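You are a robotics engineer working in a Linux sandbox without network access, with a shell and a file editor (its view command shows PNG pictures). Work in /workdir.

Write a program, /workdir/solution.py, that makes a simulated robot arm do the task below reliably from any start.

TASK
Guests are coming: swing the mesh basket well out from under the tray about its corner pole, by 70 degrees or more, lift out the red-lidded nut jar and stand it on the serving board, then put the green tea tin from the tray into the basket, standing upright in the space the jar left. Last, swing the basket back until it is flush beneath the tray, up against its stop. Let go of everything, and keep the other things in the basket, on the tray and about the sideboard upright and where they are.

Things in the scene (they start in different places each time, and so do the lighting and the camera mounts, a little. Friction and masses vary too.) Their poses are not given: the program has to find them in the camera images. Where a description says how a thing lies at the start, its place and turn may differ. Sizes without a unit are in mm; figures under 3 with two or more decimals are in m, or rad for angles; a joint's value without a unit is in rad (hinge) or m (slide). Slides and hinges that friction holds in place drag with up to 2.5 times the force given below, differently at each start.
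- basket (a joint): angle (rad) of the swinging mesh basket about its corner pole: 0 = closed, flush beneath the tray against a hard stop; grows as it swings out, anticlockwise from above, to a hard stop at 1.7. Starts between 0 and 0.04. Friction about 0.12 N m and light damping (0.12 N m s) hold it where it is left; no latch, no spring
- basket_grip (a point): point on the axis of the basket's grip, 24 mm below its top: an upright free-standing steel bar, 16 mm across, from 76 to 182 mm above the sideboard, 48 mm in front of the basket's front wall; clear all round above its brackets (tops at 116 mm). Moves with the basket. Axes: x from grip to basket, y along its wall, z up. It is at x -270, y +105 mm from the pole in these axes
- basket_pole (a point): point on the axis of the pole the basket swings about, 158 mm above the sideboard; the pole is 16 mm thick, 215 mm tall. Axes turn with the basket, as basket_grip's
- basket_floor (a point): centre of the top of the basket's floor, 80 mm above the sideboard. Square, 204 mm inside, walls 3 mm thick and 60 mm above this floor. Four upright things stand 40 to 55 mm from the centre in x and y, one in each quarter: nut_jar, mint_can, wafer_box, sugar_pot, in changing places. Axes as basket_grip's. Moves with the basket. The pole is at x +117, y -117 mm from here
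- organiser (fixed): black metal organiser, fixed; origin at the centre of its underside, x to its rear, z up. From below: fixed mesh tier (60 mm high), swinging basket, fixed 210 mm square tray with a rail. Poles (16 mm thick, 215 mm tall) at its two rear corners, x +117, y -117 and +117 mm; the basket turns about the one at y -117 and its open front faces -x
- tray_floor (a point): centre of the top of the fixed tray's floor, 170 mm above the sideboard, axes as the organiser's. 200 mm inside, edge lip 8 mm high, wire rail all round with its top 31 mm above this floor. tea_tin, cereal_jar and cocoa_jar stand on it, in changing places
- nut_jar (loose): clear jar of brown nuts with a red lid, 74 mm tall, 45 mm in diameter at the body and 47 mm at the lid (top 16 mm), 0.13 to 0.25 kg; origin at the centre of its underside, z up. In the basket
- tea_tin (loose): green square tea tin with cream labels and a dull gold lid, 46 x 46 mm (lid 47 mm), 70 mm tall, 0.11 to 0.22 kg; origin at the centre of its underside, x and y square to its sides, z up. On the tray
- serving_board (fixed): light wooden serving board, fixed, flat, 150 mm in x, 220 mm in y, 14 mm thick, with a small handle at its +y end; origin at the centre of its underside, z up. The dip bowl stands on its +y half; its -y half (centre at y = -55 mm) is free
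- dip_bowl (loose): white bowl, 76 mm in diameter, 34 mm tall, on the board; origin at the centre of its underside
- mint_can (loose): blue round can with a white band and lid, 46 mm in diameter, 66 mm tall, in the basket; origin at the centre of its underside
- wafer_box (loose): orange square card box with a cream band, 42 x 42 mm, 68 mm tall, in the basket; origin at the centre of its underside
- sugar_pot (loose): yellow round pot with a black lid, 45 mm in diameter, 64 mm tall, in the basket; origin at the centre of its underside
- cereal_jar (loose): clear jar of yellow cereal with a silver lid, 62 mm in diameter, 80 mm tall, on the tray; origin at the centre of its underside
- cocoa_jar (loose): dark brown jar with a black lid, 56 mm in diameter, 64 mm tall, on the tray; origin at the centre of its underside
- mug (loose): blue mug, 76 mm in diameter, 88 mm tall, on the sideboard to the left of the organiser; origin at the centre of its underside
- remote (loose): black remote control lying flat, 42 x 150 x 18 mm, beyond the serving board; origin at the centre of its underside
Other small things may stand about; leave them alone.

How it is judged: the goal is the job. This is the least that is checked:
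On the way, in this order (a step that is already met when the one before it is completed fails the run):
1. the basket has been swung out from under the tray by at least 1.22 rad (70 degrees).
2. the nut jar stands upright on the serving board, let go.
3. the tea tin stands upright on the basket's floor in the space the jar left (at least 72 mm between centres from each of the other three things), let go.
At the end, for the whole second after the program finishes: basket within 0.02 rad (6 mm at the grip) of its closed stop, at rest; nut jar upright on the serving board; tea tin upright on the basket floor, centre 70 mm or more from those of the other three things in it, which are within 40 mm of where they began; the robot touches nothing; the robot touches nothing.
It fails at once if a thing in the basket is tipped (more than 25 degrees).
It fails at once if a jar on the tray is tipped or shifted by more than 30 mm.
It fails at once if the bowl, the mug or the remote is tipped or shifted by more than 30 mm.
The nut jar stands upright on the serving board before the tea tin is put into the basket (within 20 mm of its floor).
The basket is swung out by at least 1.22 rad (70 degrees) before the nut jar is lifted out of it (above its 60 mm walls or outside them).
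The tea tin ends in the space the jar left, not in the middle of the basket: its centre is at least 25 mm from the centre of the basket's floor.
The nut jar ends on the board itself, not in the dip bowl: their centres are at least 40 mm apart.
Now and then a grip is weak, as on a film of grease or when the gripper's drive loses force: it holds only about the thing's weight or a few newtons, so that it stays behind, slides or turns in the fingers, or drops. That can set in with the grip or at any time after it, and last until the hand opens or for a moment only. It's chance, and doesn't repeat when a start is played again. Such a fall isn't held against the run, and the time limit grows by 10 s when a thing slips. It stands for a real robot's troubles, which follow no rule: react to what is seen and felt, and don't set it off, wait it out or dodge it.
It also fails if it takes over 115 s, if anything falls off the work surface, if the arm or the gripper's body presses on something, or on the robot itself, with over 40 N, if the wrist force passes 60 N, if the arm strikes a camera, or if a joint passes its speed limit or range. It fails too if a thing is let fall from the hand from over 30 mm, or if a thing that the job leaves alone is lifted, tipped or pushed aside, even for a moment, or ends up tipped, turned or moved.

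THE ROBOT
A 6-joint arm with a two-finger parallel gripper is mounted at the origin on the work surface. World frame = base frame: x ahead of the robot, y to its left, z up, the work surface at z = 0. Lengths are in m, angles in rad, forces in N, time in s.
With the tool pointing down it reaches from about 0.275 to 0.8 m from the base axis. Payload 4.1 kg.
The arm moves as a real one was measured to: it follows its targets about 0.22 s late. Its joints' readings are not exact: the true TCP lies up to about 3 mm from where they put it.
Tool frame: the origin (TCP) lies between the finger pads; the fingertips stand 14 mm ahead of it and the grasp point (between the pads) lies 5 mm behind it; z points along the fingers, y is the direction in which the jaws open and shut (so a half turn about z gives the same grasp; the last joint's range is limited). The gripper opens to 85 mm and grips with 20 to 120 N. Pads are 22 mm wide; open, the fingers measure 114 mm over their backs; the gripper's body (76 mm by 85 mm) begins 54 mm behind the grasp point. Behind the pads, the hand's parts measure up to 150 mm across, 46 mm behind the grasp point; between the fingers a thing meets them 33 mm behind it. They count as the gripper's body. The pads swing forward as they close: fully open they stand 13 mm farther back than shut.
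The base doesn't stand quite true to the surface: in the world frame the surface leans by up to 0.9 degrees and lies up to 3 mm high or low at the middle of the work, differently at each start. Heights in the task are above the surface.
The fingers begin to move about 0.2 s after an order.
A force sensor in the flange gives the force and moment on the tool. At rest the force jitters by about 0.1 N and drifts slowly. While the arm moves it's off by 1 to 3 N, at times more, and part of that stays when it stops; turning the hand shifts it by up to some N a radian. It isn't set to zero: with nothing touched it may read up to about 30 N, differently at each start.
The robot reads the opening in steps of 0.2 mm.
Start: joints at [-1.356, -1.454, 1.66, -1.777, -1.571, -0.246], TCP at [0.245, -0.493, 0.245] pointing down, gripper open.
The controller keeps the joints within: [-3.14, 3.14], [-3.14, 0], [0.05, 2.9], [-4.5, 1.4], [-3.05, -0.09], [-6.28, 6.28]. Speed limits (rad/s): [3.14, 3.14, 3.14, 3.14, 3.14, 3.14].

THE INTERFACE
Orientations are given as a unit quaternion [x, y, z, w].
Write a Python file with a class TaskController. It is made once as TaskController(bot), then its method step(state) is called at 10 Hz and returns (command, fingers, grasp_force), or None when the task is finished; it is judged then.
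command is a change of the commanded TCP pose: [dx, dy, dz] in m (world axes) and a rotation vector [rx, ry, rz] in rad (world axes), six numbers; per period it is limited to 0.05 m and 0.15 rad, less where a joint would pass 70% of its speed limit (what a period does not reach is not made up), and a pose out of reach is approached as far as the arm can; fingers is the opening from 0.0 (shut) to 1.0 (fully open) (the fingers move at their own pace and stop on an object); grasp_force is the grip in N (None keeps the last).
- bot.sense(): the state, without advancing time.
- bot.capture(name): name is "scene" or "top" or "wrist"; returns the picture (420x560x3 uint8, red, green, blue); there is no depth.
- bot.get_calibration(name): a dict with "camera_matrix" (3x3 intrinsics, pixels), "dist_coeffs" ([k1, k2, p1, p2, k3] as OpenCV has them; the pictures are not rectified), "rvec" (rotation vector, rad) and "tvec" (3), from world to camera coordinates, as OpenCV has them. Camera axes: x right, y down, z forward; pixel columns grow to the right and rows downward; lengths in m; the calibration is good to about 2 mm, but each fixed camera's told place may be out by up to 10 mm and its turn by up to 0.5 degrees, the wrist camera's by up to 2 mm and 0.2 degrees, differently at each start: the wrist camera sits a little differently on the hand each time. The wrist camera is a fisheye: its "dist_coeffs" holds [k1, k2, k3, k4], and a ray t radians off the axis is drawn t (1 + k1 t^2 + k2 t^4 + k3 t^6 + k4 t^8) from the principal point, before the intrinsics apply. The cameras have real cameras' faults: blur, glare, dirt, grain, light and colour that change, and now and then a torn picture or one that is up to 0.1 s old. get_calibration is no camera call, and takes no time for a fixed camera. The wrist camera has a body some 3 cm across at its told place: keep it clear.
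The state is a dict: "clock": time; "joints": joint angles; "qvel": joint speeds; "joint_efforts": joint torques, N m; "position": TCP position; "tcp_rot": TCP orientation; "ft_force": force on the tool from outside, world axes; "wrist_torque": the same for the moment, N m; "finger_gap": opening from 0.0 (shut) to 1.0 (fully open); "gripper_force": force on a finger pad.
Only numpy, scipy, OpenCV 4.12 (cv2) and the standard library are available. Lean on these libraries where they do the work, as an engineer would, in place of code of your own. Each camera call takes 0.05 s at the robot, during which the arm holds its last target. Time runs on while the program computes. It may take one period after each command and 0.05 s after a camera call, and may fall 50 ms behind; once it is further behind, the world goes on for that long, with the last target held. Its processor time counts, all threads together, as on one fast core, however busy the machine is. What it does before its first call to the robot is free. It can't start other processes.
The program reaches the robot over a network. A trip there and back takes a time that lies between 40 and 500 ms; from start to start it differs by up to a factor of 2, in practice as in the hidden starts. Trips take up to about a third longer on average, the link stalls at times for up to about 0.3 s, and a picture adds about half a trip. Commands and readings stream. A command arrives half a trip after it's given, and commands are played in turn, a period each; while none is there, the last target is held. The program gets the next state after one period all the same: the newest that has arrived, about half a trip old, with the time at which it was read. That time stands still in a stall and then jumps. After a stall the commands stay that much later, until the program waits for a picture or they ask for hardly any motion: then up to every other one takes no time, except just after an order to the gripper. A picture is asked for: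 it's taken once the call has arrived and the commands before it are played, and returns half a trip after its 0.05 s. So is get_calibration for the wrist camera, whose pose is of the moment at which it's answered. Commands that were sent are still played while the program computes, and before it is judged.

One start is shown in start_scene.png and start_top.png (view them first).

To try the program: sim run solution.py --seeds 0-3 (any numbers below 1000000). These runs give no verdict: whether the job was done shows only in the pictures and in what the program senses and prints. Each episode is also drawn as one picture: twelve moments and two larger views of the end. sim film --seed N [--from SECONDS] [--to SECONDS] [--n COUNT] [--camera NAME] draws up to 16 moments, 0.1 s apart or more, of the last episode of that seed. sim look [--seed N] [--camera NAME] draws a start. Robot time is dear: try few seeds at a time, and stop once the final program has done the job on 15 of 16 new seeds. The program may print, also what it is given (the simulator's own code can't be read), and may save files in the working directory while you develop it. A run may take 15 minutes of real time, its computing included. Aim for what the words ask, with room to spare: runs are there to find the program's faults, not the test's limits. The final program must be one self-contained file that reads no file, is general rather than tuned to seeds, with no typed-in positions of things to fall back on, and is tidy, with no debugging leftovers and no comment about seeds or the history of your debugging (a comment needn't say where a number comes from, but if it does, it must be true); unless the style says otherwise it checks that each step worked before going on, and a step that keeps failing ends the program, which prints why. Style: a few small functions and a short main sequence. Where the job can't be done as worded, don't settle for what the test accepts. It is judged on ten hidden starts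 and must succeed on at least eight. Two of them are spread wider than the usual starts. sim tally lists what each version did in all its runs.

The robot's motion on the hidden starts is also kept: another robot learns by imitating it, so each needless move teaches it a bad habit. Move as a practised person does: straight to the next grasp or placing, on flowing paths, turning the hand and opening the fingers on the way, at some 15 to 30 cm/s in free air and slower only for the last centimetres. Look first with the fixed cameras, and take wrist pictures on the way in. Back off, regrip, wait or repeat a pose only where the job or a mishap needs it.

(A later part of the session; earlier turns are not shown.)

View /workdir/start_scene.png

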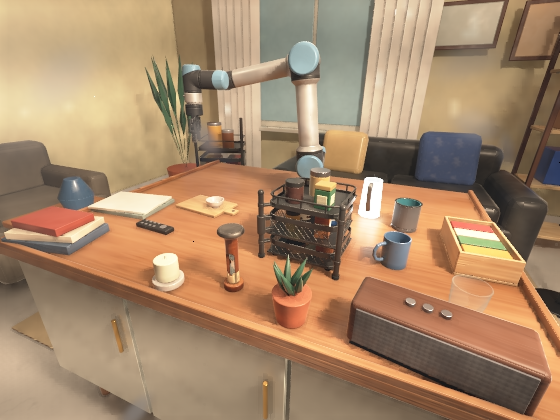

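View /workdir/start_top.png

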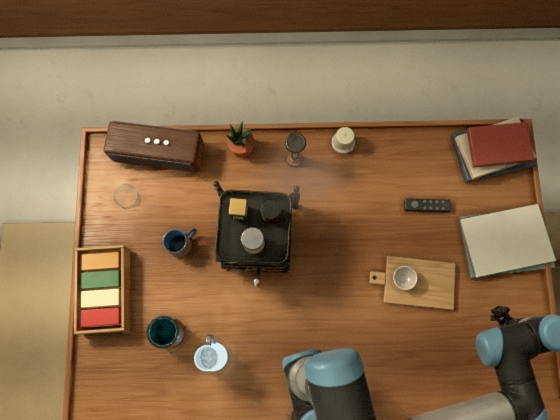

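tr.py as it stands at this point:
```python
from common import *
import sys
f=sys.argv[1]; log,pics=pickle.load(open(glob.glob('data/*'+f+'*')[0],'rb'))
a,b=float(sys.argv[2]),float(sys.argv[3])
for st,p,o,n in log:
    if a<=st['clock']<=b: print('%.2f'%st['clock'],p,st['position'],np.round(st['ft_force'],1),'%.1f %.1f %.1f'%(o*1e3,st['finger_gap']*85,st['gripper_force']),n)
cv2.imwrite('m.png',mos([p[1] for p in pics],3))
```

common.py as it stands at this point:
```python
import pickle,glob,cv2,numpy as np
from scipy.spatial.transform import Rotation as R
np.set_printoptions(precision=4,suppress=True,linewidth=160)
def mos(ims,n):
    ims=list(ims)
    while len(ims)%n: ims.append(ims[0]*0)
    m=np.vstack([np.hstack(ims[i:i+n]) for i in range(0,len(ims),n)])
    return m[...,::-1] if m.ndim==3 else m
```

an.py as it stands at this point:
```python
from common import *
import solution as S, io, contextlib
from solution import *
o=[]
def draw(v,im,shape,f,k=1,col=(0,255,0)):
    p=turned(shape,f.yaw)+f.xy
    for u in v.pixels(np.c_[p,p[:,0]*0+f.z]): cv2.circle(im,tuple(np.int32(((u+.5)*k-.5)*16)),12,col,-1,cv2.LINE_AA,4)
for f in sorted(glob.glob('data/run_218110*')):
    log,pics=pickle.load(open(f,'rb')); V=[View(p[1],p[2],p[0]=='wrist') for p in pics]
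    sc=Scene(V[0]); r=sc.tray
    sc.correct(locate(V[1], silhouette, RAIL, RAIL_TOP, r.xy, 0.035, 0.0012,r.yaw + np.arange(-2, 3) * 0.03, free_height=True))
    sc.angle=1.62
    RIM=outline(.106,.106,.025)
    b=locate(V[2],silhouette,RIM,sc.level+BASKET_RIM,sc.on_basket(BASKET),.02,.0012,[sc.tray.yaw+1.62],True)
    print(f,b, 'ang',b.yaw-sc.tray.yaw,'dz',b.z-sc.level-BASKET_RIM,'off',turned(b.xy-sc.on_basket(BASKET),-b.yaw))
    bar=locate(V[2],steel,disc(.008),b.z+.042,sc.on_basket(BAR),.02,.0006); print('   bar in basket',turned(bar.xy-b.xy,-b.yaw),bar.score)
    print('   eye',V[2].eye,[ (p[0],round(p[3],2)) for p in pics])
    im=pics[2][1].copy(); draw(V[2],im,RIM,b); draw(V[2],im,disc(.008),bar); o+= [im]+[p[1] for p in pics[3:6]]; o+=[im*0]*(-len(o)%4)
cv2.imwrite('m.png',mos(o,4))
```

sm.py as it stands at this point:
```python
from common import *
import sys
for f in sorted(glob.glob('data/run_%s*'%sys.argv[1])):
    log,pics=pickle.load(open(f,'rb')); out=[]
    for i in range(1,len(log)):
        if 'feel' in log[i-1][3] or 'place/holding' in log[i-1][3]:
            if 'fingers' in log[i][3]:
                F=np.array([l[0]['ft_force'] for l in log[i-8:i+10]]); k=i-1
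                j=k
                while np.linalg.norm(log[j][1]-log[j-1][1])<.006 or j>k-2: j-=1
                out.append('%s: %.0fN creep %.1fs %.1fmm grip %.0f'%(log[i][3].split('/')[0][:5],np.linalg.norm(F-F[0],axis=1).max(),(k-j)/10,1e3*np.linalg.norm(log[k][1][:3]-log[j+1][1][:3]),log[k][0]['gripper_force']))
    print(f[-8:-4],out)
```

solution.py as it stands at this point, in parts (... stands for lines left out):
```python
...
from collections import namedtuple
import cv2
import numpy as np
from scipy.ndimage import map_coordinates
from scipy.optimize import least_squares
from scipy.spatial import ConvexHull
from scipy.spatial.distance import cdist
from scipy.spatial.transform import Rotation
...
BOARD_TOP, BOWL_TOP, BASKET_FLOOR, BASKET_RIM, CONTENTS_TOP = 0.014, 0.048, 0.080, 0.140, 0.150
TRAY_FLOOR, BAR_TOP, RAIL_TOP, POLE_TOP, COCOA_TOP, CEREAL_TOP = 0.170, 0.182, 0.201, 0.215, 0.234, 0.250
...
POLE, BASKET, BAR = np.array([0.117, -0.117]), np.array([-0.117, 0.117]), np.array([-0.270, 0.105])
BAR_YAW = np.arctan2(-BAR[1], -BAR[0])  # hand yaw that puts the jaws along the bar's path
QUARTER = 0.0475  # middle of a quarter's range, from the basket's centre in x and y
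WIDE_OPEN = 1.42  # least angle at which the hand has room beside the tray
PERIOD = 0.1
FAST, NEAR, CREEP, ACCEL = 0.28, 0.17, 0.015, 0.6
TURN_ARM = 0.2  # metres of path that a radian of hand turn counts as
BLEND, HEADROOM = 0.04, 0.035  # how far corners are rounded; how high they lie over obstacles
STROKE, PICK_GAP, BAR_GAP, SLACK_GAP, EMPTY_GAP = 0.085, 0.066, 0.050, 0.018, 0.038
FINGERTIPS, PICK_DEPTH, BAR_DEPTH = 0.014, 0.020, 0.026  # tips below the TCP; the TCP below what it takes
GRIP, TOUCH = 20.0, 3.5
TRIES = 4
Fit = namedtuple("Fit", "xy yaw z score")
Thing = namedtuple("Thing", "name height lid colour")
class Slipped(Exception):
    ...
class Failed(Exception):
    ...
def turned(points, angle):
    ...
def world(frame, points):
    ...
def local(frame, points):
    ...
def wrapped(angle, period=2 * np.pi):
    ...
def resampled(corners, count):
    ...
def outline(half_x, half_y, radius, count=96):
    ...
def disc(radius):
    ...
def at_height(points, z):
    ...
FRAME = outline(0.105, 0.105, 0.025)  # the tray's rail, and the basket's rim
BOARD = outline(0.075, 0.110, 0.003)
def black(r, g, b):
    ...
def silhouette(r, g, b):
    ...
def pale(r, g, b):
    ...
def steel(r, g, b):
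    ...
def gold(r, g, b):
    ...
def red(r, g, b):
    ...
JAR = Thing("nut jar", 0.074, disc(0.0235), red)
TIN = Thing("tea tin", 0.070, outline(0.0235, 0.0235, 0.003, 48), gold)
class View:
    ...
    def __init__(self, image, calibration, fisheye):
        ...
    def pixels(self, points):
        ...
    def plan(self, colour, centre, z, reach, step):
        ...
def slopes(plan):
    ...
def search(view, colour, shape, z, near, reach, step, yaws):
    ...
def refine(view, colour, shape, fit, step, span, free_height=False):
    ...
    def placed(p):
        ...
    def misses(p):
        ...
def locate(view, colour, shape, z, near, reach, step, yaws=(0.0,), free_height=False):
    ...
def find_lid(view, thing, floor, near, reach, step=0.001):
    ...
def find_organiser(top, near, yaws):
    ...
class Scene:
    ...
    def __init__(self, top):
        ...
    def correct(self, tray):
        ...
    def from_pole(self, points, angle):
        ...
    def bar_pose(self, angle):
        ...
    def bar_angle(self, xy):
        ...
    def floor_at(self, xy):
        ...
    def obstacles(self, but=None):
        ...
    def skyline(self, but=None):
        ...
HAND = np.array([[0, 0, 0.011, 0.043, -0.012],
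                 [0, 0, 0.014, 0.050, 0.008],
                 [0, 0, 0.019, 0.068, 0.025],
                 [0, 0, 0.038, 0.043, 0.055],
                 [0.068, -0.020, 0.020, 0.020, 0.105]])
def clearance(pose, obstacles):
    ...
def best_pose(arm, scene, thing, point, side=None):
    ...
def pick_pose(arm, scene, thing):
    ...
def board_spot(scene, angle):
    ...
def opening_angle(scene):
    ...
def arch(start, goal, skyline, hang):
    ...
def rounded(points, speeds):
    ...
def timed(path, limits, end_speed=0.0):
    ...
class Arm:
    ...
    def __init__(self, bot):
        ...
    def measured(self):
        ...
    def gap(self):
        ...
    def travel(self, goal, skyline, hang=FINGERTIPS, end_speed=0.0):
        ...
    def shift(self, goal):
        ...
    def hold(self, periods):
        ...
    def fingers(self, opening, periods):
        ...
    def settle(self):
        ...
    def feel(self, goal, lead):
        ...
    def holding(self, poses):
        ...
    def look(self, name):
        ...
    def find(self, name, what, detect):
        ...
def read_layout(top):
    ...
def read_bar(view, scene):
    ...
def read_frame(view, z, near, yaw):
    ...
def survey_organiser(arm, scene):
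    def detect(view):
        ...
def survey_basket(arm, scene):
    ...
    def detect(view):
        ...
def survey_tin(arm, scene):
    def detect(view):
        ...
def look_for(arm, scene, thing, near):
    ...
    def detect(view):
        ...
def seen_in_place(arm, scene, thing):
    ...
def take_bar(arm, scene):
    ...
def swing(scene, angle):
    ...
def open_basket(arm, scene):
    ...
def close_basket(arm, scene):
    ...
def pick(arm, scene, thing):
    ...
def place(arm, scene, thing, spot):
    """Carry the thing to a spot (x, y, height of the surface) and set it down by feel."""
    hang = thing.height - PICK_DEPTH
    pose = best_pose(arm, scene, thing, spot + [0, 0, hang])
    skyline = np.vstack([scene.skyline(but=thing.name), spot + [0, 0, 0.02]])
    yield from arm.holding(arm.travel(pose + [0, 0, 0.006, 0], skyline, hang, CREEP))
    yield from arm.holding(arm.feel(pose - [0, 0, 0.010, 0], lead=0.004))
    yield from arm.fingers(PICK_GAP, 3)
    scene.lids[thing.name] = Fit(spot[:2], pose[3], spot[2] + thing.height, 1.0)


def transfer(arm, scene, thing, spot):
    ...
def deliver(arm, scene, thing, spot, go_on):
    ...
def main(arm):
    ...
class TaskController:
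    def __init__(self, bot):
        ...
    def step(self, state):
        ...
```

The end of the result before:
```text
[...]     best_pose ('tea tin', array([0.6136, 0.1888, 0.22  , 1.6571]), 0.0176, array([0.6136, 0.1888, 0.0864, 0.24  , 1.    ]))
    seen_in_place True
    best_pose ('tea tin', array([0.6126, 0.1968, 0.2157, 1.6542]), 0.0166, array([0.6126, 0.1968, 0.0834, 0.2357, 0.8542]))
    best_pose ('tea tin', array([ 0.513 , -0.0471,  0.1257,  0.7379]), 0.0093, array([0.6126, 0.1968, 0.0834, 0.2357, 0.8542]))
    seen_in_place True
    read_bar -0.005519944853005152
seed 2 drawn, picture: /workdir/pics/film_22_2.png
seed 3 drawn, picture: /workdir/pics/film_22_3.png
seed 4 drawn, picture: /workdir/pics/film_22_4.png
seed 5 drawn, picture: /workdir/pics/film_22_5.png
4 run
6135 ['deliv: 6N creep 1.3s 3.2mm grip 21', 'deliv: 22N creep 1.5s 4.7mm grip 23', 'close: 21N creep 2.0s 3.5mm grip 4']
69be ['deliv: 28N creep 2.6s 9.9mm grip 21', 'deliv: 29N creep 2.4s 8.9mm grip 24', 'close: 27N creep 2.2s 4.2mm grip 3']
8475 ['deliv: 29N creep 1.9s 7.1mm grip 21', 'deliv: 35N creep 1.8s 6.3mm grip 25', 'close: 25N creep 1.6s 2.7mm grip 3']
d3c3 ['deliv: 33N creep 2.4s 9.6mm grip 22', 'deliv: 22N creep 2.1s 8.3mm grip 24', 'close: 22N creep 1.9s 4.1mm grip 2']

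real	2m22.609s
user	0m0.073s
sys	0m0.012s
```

```bash
cd /workdir; python3 tr.py 6135 12.5 28 | cut -c1-160| awk 'NR<45 || NR%3==0'; python3 tr.py 8475 24 29 | cut -c1-160
```

View /workdir/m.png

```text
12.57 [ 0.6367 -0.0718  0.1723  0.8225] [ 0.6176 -0.1043  0.2476] [ 2.6  0.3 -1.4] 66.0 65.9 0.0 deliver/transfer/pick/travel
12.67 [ 0.6367 -0.0718  0.1559  0.8225] [ 0.6256 -0.0913  0.2344] [ 3.8  1.1 -1. ] 66.0 65.9 0.0 deliver/transfer/pick/travel
12.77 [ 0.6367 -0.0718  0.1419  0.8225] [ 0.6312 -0.0819  0.2192] [ 3.   0.8 -1.3] 66.0 65.9 0.0 deliver/transfer/pick/travel
12.88 [ 0.6367 -0.0718  0.1335  0.8225] [ 0.6347 -0.0762  0.2019] [ 3.6  0.2 -0.5] 66.0 65.9 0.0 deliver/transfer/pick/travel
12.97 [ 0.6367 -0.0718  0.1307  0.8225] [ 0.6361 -0.0738  0.1869] [ 2.7 -0.  -0.6] 66.0 65.9 0.0 deliver/transfer/pick/travel
13.07 [ 0.6367 -0.0718  0.1307  0.8225] [ 0.6367 -0.0727  0.171 ] [ 2.8 -0.  -1.4] 66.0 65.9 0.0 deliver/transfer/pick/hold
13.16 [ 0.6367 -0.0718  0.1307  0.8225] [ 0.6369 -0.0723  0.1576] [ 3.4 -1.1 -3.2] 0.0 65.9 0.0 deliver/transfer/pick/fingers/hold
13.27 [ 0.6367 -0.0718  0.1307  0.8225] [ 0.6368 -0.072   0.1447] [ 2.3  0.3 -1.2] 0.0 65.9 0.0 deliver/transfer/pick/fingers/hold
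13.36 [ 0.6367 -0.0718  0.1307  0.8225] [ 0.6367 -0.0719  0.1376] [ 1.5 -0.  -2.1] 0.0 65.9 0.0 deliver/transfer/pick/fingers/hold
13.45 [ 0.6367 -0.0718  0.1307  0.8225] [ 0.6367 -0.0719  0.1339] [ 2.9 -0.4 -1.4] 0.0 65.9 0.0 deliver/transfer/pick/fingers/hold
13.57 [ 0.6367 -0.0718  0.1337  0.8225] [ 0.6367 -0.0718  0.1318] [ 2.8 -0.4 -1.9] 0.0 65.5 0.0 deliver/transfer/place/holding
13.67 [ 0.6367 -0.0718  0.1426  0.8225] [ 0.6367 -0.0718  0.1311] [ 2.5 -0.2 -1.2] 0.0 51.8 0.0 deliver/transfer/place/holding
13.78 [ 0.6367 -0.0718  0.1574  0.8225] [ 0.6368 -0.0718  0.1311] [1.3 0.6 1.5] 0.0 46.1 20.8 deliver/transfer/place/holding
13.87 [ 0.6367 -0.0718  0.1781  0.8225] [ 0.6368 -0.0718  0.1311] [ 2.6 -0.4 -1.8] 0.0 46.1 20.7 deliver/transfer/place/holding
13.97 [ 0.6358 -0.0735  0.2043  0.8225] [ 0.6366 -0.0718  0.1325] [ 2.4  0.3 -3.4] 0.0 46.1 20.8 deliver/transfer/place/holding
14.07 [ 0.6284 -0.0859  0.2274  0.8225] [ 0.6365 -0.0718  0.1371] [ 3.4  0.3 -4.6] 0.0 46.1 20.8 deliver/transfer/place/holding
14.16 [ 0.6153 -0.1077  0.2379  0.8225] [ 0.6366 -0.0718  0.1457] [ 3.1  0.5 -4.5] 0.0 46.1 20.8 deliver/transfer/place/holding
14.27 [ 0.6013 -0.1311  0.2436  0.8225] [ 0.6368 -0.072   0.1619] [ 2.3 -0.5 -4.3] 0.0 45.4 20.7 deliver/transfer/place/holding
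14.37 [ 0.6016 -0.1302  0.2462  0.8225] [ 0.6364 -0.0733  0.1823] [ 3.  -0.3 -1.7] 85.0 33.7 0.0 deliver/transfer/look_for/travel
14.47 [ 0.6023 -0.1276  0.254   0.8225] [ 0.633  -0.0797  0.2042] [ 2.7 -1.9  0.7] 85.0 17.7 0.0 deliver/transfer/look_for/travel
14.57 [ 0.6036 -0.1231  0.267   0.8225] [ 0.6251 -0.0932  0.2218] [ 2.7 -0.   0. ] 85.0 1.7 0.0 deliver/transfer/look_for/travel
14.66 [ 0.6053 -0.1169  0.2851  0.8225] [ 0.6154 -0.1094  0.2327] [ 2.7 -1.5 -0.5] 85.0 0.0 0.0 deliver/transfer/look_for/travel
14.76 [ 0.607  -0.1107  0.3033  0.8225] [ 0.608  -0.1211  0.2402] [ 2.3 -2.1 -1.4] 85.0 0.0 0.0 deliver/transfer/look_for/travel
14.87 [ 0.6082 -0.1062  0.3163  0.8225] [ 0.6045 -0.1254  0.2476] [ 3.2 -1.  -2.6] 85.0 14.6 0.0 deliver/transfer/look_for/travel
14.97 [ 0.609  -0.1036  0.3241  0.8225] [ 0.6038 -0.1247  0.2572] [ 1.7 -0.4 -2.7] 85.0 29.4 0.0 deliver/transfer/look_for/travel
15.07 [ 0.6092 -0.1027  0.3267  0.8225] [ 0.6046 -0.1212  0.2707] [ 2.  -0.8 -2.8] 85.0 44.2 0.0 deliver/transfer/look_for/travel
15.17 [ 0.6092 -0.1027  0.3267  0.8225] [ 0.6061 -0.1163  0.2865] [ 2.6 -1.  -2.5] 85.0 59.0 0.0 deliver/transfer/look_for/settle
15.27 [ 0.6092 -0.1027  0.3267  0.8225] [ 0.6074 -0.1114  0.3015] [ 2.5 -0.8 -0.6] 85.0 73.1 0.0 deliver/transfer/look_for/settle
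15.37 [ 0.6092 -0.1027  0.3267  0.8225] [ 0.6084 -0.1075  0.3131] [ 3.6 -1.4 -1. ] 85.0 84.6 0.0 deliver/transfer/look_for/settle
15.47 [ 0.6092 -0.1027  0.3267  0.8225] [ 0.6089 -0.1049  0.3204] [ 2. -0. -1.] 85.0 85.0 0.0 deliver/transfer/look_for/settle
15.56 [ 0.6092 -0.1027  0.3267  0.8225] [ 0.6091 -0.1037  0.3239] [ 2.5 -1.  -1.8] 85.0 85.0 0.0 deliver/transfer/look_for/settle
15.67 [ 0.6099 -0.1019  0.3242  0.8192] [ 0.6092 -0.1031  0.3256] [ 2.9 -0.6 -1.8] 66.0 85.0 0.0 deliver/transfer/pick/travel
16.74 [ 0.6118 -0.0997  0.3169  0.8094] [ 0.6092 -0.1027  0.3267] [ 2.4 -0.3 -1.9] 66.0 85.0 0.0 deliver/transfer/pick/travel
16.83 [ 0.6151 -0.0961  0.3047  0.793 ] [ 0.6092 -0.1027  0.3267] [ 2.5 -0.8 -1.8] 66.0 85.0 0.0 deliver/transfer/pick/travel
16.93 [ 0.6196 -0.0909  0.2876  0.7701] [ 0.6093 -0.1026  0.3264] [ 2.6 -0.6 -1.1] 66.0 85.0 0.0 deliver/transfer/pick/travel
17.03 [ 0.6254 -0.0844  0.2657  0.7406] [ 0.6099 -0.1021  0.3246] [ 3.6 -0.6 -0.8] 66.0 81.7 0.0 deliver/transfer/pick/travel
17.13 [ 0.6305 -0.0786  0.2424  0.7149] [ 0.6113 -0.1006  0.3197] [ 1.9 -1.4 -0.9] 66.0 68.3 0.0 deliver/transfer/pick/travel
17.23 [ 0.6333 -0.0754  0.2218  0.7005] [ 0.6134 -0.0983  0.3119] [ 2.5 -1.3 -0.7] 66.0 65.9 0.0 deliver/transfer/pick/travel
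17.32 [ 0.6347 -0.0738  0.2036  0.6934] [ 0.6166 -0.0949  0.3005] [2.3 0.  0.7] 66.0 65.9 0.0 deliver/transfer/pick/travel
17.42 [ 0.6351 -0.0734  0.1874  0.6916] [ 0.6212 -0.09    0.2835] [ 2.4 -1.7 -0.5] 66.0 65.9 0.0 deliver/transfer/pick/travel
17.53 [ 0.6351 -0.0734  0.1713  0.6916] [ 0.6269 -0.0838  0.2599] [ 1.6  0.9 -0.6] 66.0 65.9 0.0 deliver/transfer/pick/travel
17.63 [ 0.6351 -0.0734  0.1551  0.6916] [ 0.6307 -0.0795  0.2392] [ 2.2 -2.7 -1.8] 66.0 65.9 0.0 deliver/transfer/pick/travel
17.74 [ 0.6351 -0.0734  0.1415  0.6916] [ 0.6333 -0.0763  0.2181] [ 3.9 -0.8 -1.3] 66.0 65.9 0.0 deliver/transfer/pick/travel
17.83 [ 0.6351 -0.0734  0.1334  0.6916] [ 0.6345 -0.0749  0.2022] [ 1.4 -2.  -0.6] 66.0 65.9 0.0 deliver/transfer/pick/travel
17.93 [ 0.6351 -0.0734  0.1307  0.6916] [ 0.6351 -0.0741  0.1858] [ 2.2  0.3 -0.9] 66.0 65.9 0.0 deliver/transfer/pick/travel
18.23 [ 0.6351 -0.0734  0.1307  0.6916] [ 0.6352 -0.0735  0.1446] [ 2.9 -1.1 -2.5] 0.0 65.9 0.0 deliver/transfer/pick/fingers/hold
18.53 [ 0.6351 -0.0734  0.1337  0.6916] [ 0.6351 -0.0734  0.1317] [ 2.6 -1.4 -1.5] 0.0 64.5 0.0 deliver/transfer/place/holding
18.83 [ 0.6351 -0.0734  0.1778  0.6916] [ 0.6351 -0.0734  0.1311] [ 1.9 -1.2 -1.8] 0.0 46.1 20.6 deliver/transfer/place/holding
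19.13 [ 0.614  -0.1089  0.2378  0.6916] [ 0.635  -0.0734  0.1476] [ 2.1 -0.7 -6. ] 0.0 46.1 20.9 deliver/transfer/place/holding
19.43 [ 0.5724 -0.1789  0.2549  0.6916] [ 0.6309 -0.0819  0.2054] [ 1.5  0.5 -4. ] 0.0 46.1 20.9 deliver/transfer/place/holding
19.73 [ 0.5305 -0.2494  0.2674  0.6916] [ 0.5987 -0.1364  0.2423] [ 1.  -1.6 -4.6] 0.0 46.1 20.9 deliver/transfer/place/holding
20.03 [ 0.4972 -0.3054  0.2178  0.6916] [ 0.5581 -0.2049  0.2602] [ 3.5 -0.5 -3.2] 0.0 46.1 20.9 deliver/transfer/place/holding
20.33 [ 0.4672 -0.3558  0.1587  0.6916] [ 0.5197 -0.2698  0.2495] [ 1.4 -1.  -2.5] 0.0 46.1 20.9 deliver/transfer/place/holding
20.62 [ 0.4477 -0.3887  0.1012  0.6916] [ 0.4898 -0.3201  0.2003] [ 2.6 -1.2 -3.1] 0.0 46.1 20.9 deliver/transfer/place/holding
20.93 [ 0.4474 -0.3892  0.0707  0.6916] [ 0.4597 -0.3703  0.1384] [ 0.4 -2.  -4.2] 0.0 46.1 20.9 deliver/transfer/place/holding
21.23 [ 0.4474 -0.3892  0.0707  0.6916] [ 0.4486 -0.3875  0.0893] [ 2.5 -0.8 -4.5] 0.0 46.1 20.9 deliver/transfer/place/holding
21.52 [ 0.4474 -0.3892  0.0686  0.6916] [ 0.4474 -0.3889  0.072 ] [ 1.9 -0.8 -4. ] 0.0 46.1 20.9 deliver/transfer/place/holding
21.83 [ 0.4474 -0.3892  0.0662  0.6916] [ 0.4473 -0.389   0.0702] [ 1.8 -0.7 -3.5] 0.0 46.1 20.9 deliver/transfer/place/holding
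22.13 [ 0.4474 -0.3892  0.0675  0.6916] [ 0.4474 -0.3892  0.0675] [ 1.3 -1.3  1.2] 0.0 46.1 21.3 deliver/transfer/place/holding
22.43 [ 0.4474 -0.3892  0.0675  0.6916] [ 0.4474 -0.3892  0.0656] [ 2.2 -0.1  1.1] 66.0 46.1 20.7 deliver/transfer/place/fingers/hold
22.73 [ 0.4474 -0.3892  0.0934  0.6916] [ 0.4474 -0.3892  0.0672] [ 2.2 -0.9 -1.4] 66.0 59.2 0.0 deliver/survey_tin/travel
23.02 [ 0.4567 -0.3659  0.1573  0.7256] [ 0.4473 -0.3891  0.0729] [ 1.8 -0.2 -2.3] 66.0 65.9 0.0 deliver/survey_tin/travel
23.32 [ 0.4845 -0.2968  0.1856  0.8265] [ 0.4488 -0.3868  0.1138] [ 2.7 -2.  -2.5] 66.0 65.9 0.0 deliver/survey_tin/travel
23.63 [ 0.5125 -0.2272  0.2126  0.9281] [ 0.4678 -0.341   0.1653] [ 2.4 -1.4 -2.6] 66.0 65.9 0.0 deliver/survey_tin/travel
23.93 [ 0.5405 -0.1574  0.2389  1.0301] [ 0.495  -0.2735  0.1946] [ 2.6 -2.  -3.4] 66.0 65.9 0.0 deliver/survey_tin/travel
24.23 [ 0.5686 -0.0876  0.2652  1.132 ] [ 0.523  -0.2041  0.2214] [ 3.2  0.4 -2.3] 66.0 65.9 0.0 deliver/survey_tin/travel
24.54 [ 0.5966 -0.0178  0.2915  1.234 ] [ 0.5518 -0.1324  0.2485] [ 1.7  1.6 -1.8] 66.0 65.9 0.0 deliver/survey_tin/travel
24.83 [0.6253 0.0535 0.3113 1.3381] [ 0.579  -0.0647  0.2741] [ 3.4 -0.2 -1.7] 66.0 65.9 0.0 deliver/survey_tin/travel
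25.13 [0.6516 0.1191 0.3143 1.4338] [0.6072 0.0053 0.2994] [ 4.   2.1 -1.4] 66.0 65.9 0.0 deliver/survey_tin/travel
25.43 [0.6609 0.1423 0.315  1.4677] [0.6358 0.0767 0.3121] [ 4.   2.2 -2.7] 66.0 65.9 0.0 deliver/survey_tin/travel
25.73 [0.6609 0.1423 0.315  1.4677] [0.6555 0.1277 0.3145] [ 2.2  2.7 -1.8] 66.0 65.9 0.0 deliver/survey_tin/settle
26.03 [0.661  0.1439 0.3128 1.4654] [0.6605 0.1411 0.3149] [ 3.6  2.4 -1.5] 66.0 65.9 0.0 deliver/transfer/pick/travel
26.93 [0.6621 0.1619 0.2762 1.4398] [0.6609 0.1424 0.3149] [ 3.1  2.4 -1.6] 66.0 65.9 0.0 deliver/transfer/pick/travel
27.23 [0.6622 0.1638 0.2279 1.4371] [0.6616 0.1503 0.3033] [ 3.   2.9 -0.7] 66.0 65.9 0.0 deliver/transfer/pick/travel
27.54 [0.6622 0.1638 0.2167 1.4371] [0.6626 0.1622 0.2582] [ 3.3  3.  -1.2] 66.0 65.9 0.0 deliver/transfer/pick/hold
27.84 [0.6622 0.1638 0.2167 1.4371] [0.6623 0.1637 0.2233] [ 3.2  1.7 -1.2] 0.0 65.9 0.0 deliver/transfer/pick/fingers/hold
24.00 [ 0.467   0.247   0.2403 -0.0072] [0.4671 0.2471 0.2142] [-0.7  1.   3.7] 0.0 46.6 24.9 deliver/transfer/place/holding
24.10 [ 0.467   0.247   0.2609 -0.0072] [0.4671 0.2471 0.2142] [-0.7  0.8  3.3] 0.0 46.6 24.8 deliver/transfer/place/holding
24.21 [ 0.4671  0.2453  0.2868 -0.0002] [0.4669 0.247  0.215 ] [ 0.5  0.6 -1.7] 0.0 46.6 24.4 deliver/transfer/place/holding
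24.29 [0.4678 0.2314 0.3068 0.0562] [0.4669 0.247  0.2182] [-0.1  0.4 -1.2] 0.0 46.6 8.7 deliver/transfer/place/holding
24.41 [0.4688 0.2106 0.3125 0.1409] [0.467 0.247 0.228] [ 0.   0.6 -1.3] 0.0 46.6 6.4 deliver/transfer/place/holding
24.51 [0.4698 0.1891 0.3128 0.2282] [0.4673 0.247  0.2421] [-0.7  0.   0.1] 0.0 46.6 4.9 deliver/transfer/place/holding
24.59 [0.4708 0.1676 0.3128 0.3156] [0.4676 0.2465 0.258 ] [0.5 1.3 1. ] 0.0 38.7 0.0 deliver/transfer/place/holding
24.71 [0.4695 0.1695 0.3131 0.3156] [0.4683 0.2406 0.2822] [ 1.7 -0.7  1.6] 85.0 20.1 0.0 deliver/transfer/look_for/travel
24.80 [0.4657 0.1752 0.3142 0.3156] [0.4688 0.2294 0.2968] [-0.3  1.   1.6] 85.0 5.5 0.0 deliver/transfer/look_for/travel
24.91 [0.4594 0.1846 0.3159 0.3156] [0.4696 0.2108 0.3063] [0.3 0.6 0.7] 85.0 0.0 0.0 deliver/transfer/look_for/travel
25.00 [0.4505 0.1979 0.3183 0.3156] [0.4703 0.1931 0.3099] [0.1 1.  1.3] 85.0 0.0 0.0 deliver/transfer/look_for/travel
25.10 [0.4416 0.2111 0.3207 0.3156] [0.4703 0.1799 0.3118] [0.3 0.2 0.3] 85.0 0.0 0.0 deliver/transfer/look_for/travel
25.20 [0.4353 0.2206 0.3224 0.3156] [0.4687 0.1757 0.3129] [-0.2 -0.1  0.5] 85.0 10.7 0.0 deliver/transfer/look_for/travel
25.30 [0.4315 0.2263 0.3235 0.3156] [0.465  0.1783 0.3142] [ 0.5 -1.   0.6] 85.0 25.6 0.0 deliver/transfer/look_for/travel
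25.41 [0.4302 0.2282 0.3238 0.3156] [0.4587 0.1867 0.316 ] [0.2 0.6 0.1] 85.0 41.8 0.0 deliver/transfer/look_for/travel
25.50 [0.4302 0.2282 0.3238 0.3156] [0.4519 0.1966 0.3179] [-0.6 -0.6 -0. ] 85.0 55.4 0.0 deliver/transfer/look_for/settle
25.60 [0.4302 0.2282 0.3238 0.3156] [0.4445 0.2076 0.32  ] [-0.5  0.3  0.5] 85.0 69.8 0.0 deliver/transfer/look_for/settle
25.71 [0.4302 0.2282 0.3238 0.3156] [0.4379 0.2172 0.3218] [-0.9 -0.1  0.2] 85.0 83.8 0.0 deliver/transfer/look_for/settle
25.80 [0.4302 0.2282 0.3238 0.3156] [0.4342 0.2226 0.3228] [-0.   0.7  0.9] 85.0 85.0 0.0 deliver/transfer/look_for/settle
25.91 [0.4314 0.2288 0.3225 0.3053] [0.4318 0.2259 0.3234] [-0.1 -0.2  0.6] 66.0 85.0 0.0 deliver/transfer/pick/travel
27.34 [0.435  0.2305 0.3185 0.2746] [0.4302 0.2282 0.3238] [-0.1  0.2 -0.3] 66.0 85.0 0.0 deliver/transfer/pick/travel
27.45 [0.4409 0.2335 0.312  0.2234] [0.4302 0.2282 0.3238] [-0.4  0.3 -0.1] 66.0 85.0 0.0 deliver/transfer/pick/travel
27.54 [0.4492 0.2376 0.3028 0.1518] [0.4303 0.2282 0.3237] [-0.4  0.2 -0.7] 66.0 85.0 0.0 deliver/transfer/pick/travel
27.64 [0.4586 0.2423 0.2889 0.0704] [0.4309 0.2285 0.3232] [-0.6 -0.2  0.1] 66.0 85.0 0.0 deliver/transfer/pick/travel
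27.74 [0.4647 0.2453 0.2718 0.0179] [0.4328 0.2294 0.3211] [-0.1 -0.1  0.3] 66.0 72.9 0.0 deliver/transfer/pick/travel
27.83 [ 0.467   0.2464  0.255  -0.002 ] [0.436  0.231  0.3176] [-0.4  0.1  0.5] 66.0 65.9 0.0 deliver/transfer/pick/travel
27.93 [ 0.4673  0.2466  0.2387 -0.0047] [0.4413 0.2336 0.3118] [ 1.5  0.7 -0.8] 66.0 65.9 0.0 deliver/transfer/pick/travel
28.05 [ 0.4673  0.2466  0.2249 -0.0047] [0.4493 0.2375 0.3019] [-0.4  0.1  1. ] 66.0 65.9 0.0 deliver/transfer/pick/travel
28.14 [ 0.4673  0.2466  0.2166 -0.0047] [0.4559 0.2408 0.2907] [ 1.6 -0.  -1.3] 66.0 65.9 0.0 deliver/transfer/pick/travel
28.25 [ 0.4673  0.2466  0.2138 -0.0047] [0.462  0.2438 0.2745] [ 0.6 -0.4 -0.9] 66.0 65.9 0.0 deliver/transfer/pick/travel
28.33 [ 0.4673  0.2466  0.2138 -0.0047] [0.4648 0.2452 0.2613] [-0.   1.5  1.4] 66.0 65.9 0.0 deliver/transfer/pick/hold
28.43 [ 0.4673  0.2466  0.2138 -0.0047] [0.4665 0.246  0.2457] [1.2 0.7 0.4] 0.0 65.9 0.0 deliver/transfer/pick/fingers/hold
28.54 [ 0.4673  0.2466  0.2138 -0.0047] [0.4671 0.2464 0.2314] [ 0.9  0.6 -0.8] 0.0 65.9 0.0 deliver/transfer/pick/fingers/hold
28.64 [ 0.4673  0.2466  0.2138 -0.0047] [0.4672 0.2465 0.2224] [ 0.5  0.6 -0.5] 0.0 65.9 0.0 deliver/transfer/pick/fingers/hold
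28.74 [ 0.4673  0.2466  0.2138 -0.0047] [0.4673 0.2466 0.2175] [ 0.2  0.2 -0.2] 0.0 65.9 0.0 deliver/transfer/pick/fingers/hold
28.85 [ 0.4673  0.2466  0.2168 -0.0047] [0.4673 0.2466 0.2152] [0.2 0.3 0.3] 0.0 65.9 0.0 deliver/transfer/place/holding
28.95 [ 0.4673  0.2466  0.2256 -0.0047] [0.4673 0.2466 0.2144] [ 0.5 -0.   0.2] 0.0 55.4 0.0 deliver/transfer/place/holding
```

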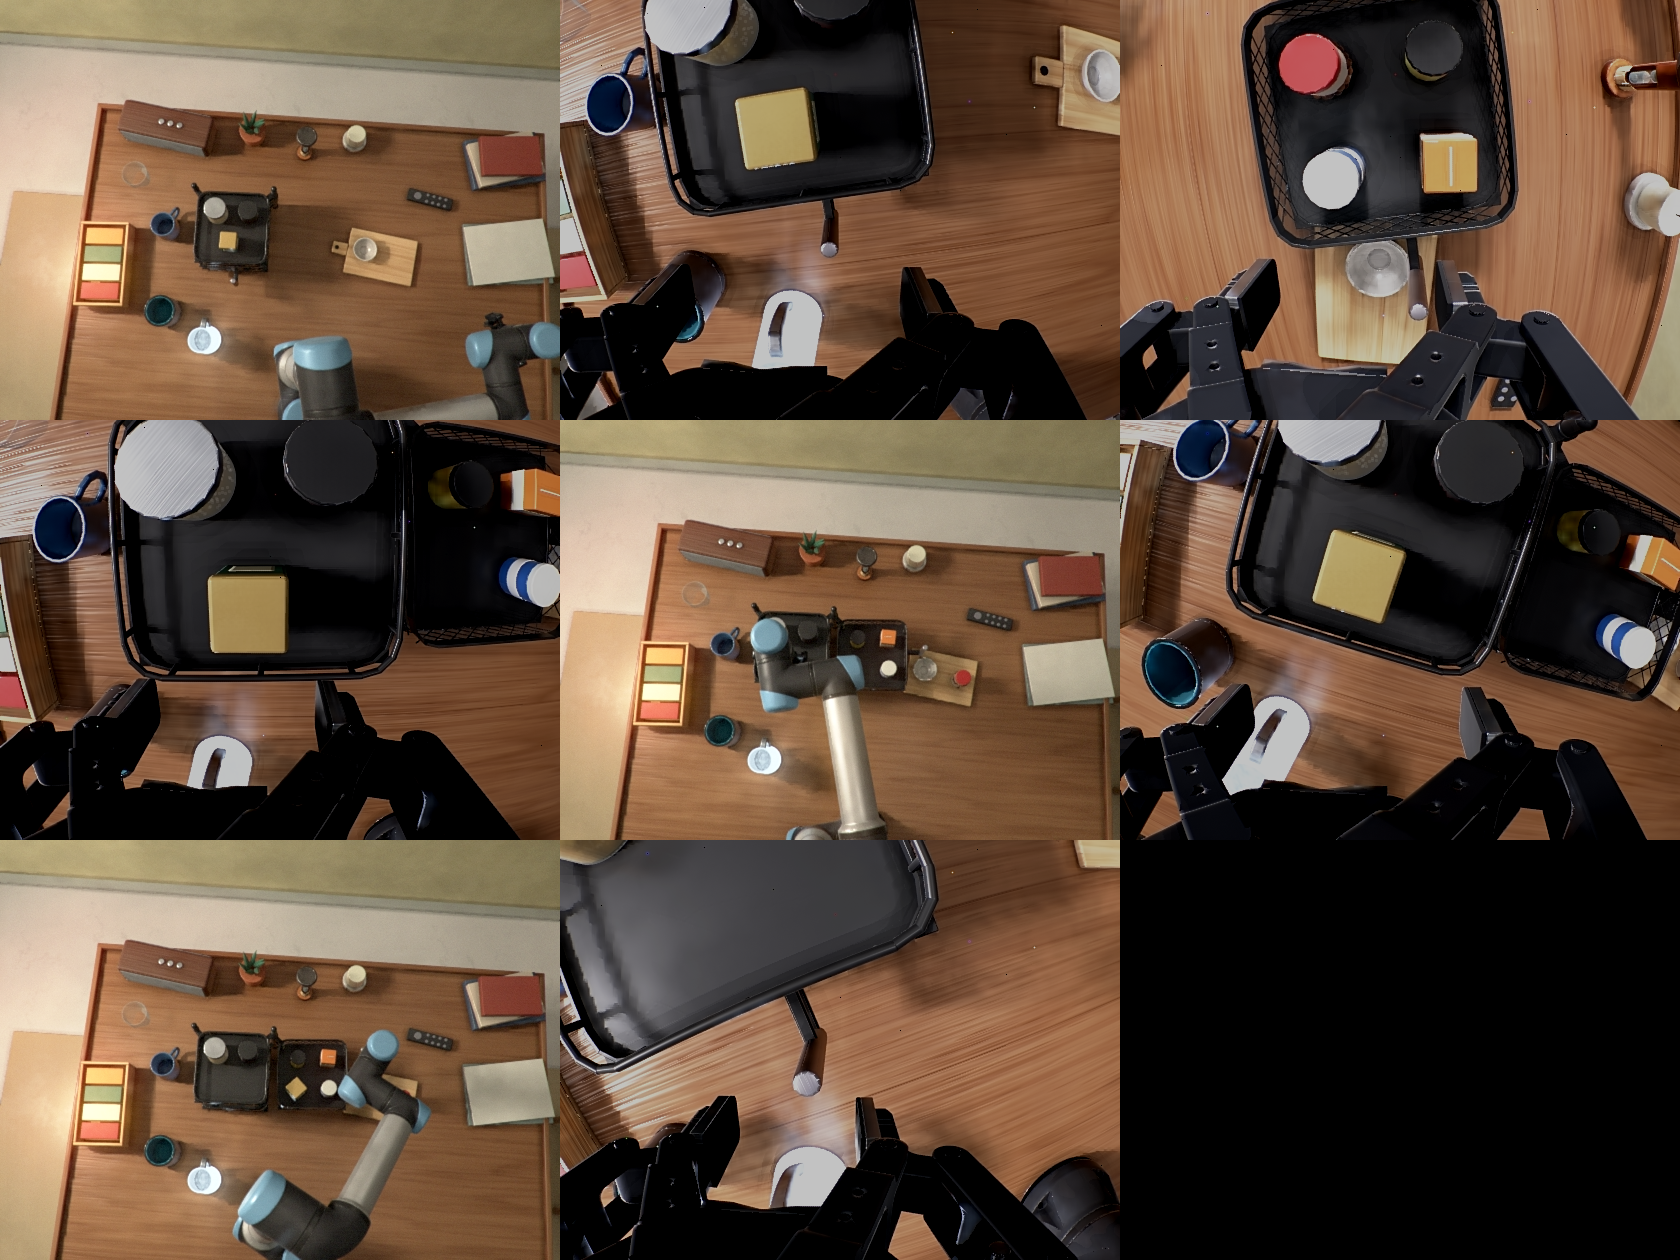

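```bash
cd /workdir; cat > an.py <<'E'
from common import *
from solution import *
import sys
im=np.full((1000,1500,3),255,'u1')
for k,f in enumerate(sorted(glob.glob('data/run_%s*'%sys.argv[1]))[:4]):
    log,pics=pickle.load(open(f,'rb')); V=[View(p[1],p[2],p[0]=='wrist') for p in pics]
    sc=Scene(V[0]); r=sc.tray; sc.correct(read_frame(V[1],RAIL_TOP,r.xy,r.yaw))
    bar = locate(V[-1], steel, disc(0.008), sc.level + BAR_TOP, sc.from_pole(BAR, 0.02), 0.014, 0.0006); print(bar,sc.bar_angle(bar.xy))
    P=np.array([l[1] for l in log]); M=np.array([l[0]['position'] for l in log]); T=np.array([l[0]['clock'] for l in log])
    a=np.linalg.norm(np.diff(P[:,:3],2,axis=0),axis=1)*100; print(np.sort(a)[-8:])
    v=np.linalg.norm(np.diff(M,axis=0),axis=1)/np.maximum(np.diff(T),.03)
    cv2.polylines(im,[np.int32(np.c_[700+T[1:]*18,240+250*k-v*700])],False,(0,0,0))
    cv2.polylines(im,[np.int32(np.c_[300-M[:,1]*700,260+250*k-M[:,2]*700])],False,(255,0,0))
cv2.imwrite('m.png',im)
E
python3 an.py 218516
sed 's/pose + \[0, 0, 0.006, 0\], skyline/pose + [0, 0, -0.012, 0], skyline/; s/feel(pose - \[0, 0, 0.010, 0\]/feel(pose - [0, 0, 0.020, 0]/' solution.py | cat - wrap.txt > hit.py; sim run hit.py --seeds 3-4 | grep -e seed -e peaks -e slip -e Stop;  python3 sm.py $(ls -t data | head -1 | cut -c5-9)
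```

View /workdir/m.png

```text
Fit(xy=array([0.4568, 0.129 ]), yaw=np.float64(-0.8735999267077296), z=np.float64(0.17870035471664614), score=np.float64(0.8898034802799292)) (np.float64(-0.006824408080973667), np.float64(0.0006715565156680814))
[1.3142 1.3633 1.3671 1.6594 1.6711 1.7464 1.7971 2.8297]
Fit(xy=array([0.4162, 0.2335]), yaw=np.float64(0.7384558704379273), z=np.float64(0.1777024385645844), score=np.float64(0.7866194510616721)) (np.float64(-0.005519944853005152), np.float64(0.0004324225819328231))
[1.1596 1.1671 1.1923 1.1995 1.2563 1.6989 1.8068 2.1196]
Fit(xy=array([0.3448, 0.226 ]), yaw=np.float64(0.001370934711286493), z=np.float64(0.17579563780796087), score=np.float64(0.41361166654265463)) (np.float64(0.028095423479079937), np.float64(0.013278789278480363))
[1.3579 1.4035 1.4079 1.5248 1.5882 1.5898 2.3512 2.4405]
Fit(xy=array([0.4507, 0.2566]), yaw=np.float64(-0.9496690175431295), z=np.float64(0.17921653259595927), score=np.float64(0.875)) (np.float64(-0.005026853169032456), np.float64(-0.00051909244309023))
[1.0527 1.0798 1.1165 1.1273 1.1455 1.1781 1.2861 1.8118]
seed 3: ran (35.73 s, 0.33 s of it while the program computed)
  peaks (forces smoothed over 0.04 s; joint_speed as a share of its limit): {'wrist_N': 40.14, 'joint_speed': 0.45}
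seed 4: ran (35.87 s, 0.33 s of it while the program computed)
  peaks (forces smoothed over 0.04 s; joint_speed as a share of its limit): {'wrist_N': 35.19, 'joint_speed': 0.42}
seed 3 drawn, picture: /workdir/pics/film_24_3.png
seed 4 drawn, picture: /workdir/pics/film_24_4.png
415a ['deliv: 35N creep 0.6s 6.0mm grip 24', 'deliv: 42N creep 0.5s 10.3mm grip 29', 'close: 24N creep 1.6s 2.9mm grip 3']
f829 ['deliv: 30N creep 0.5s 11.0mm grip 21', 'deliv: 40N creep 0.5s 10.4mm grip 29', 'close: 20N creep 1.7s 3.5mm grip 4']
```

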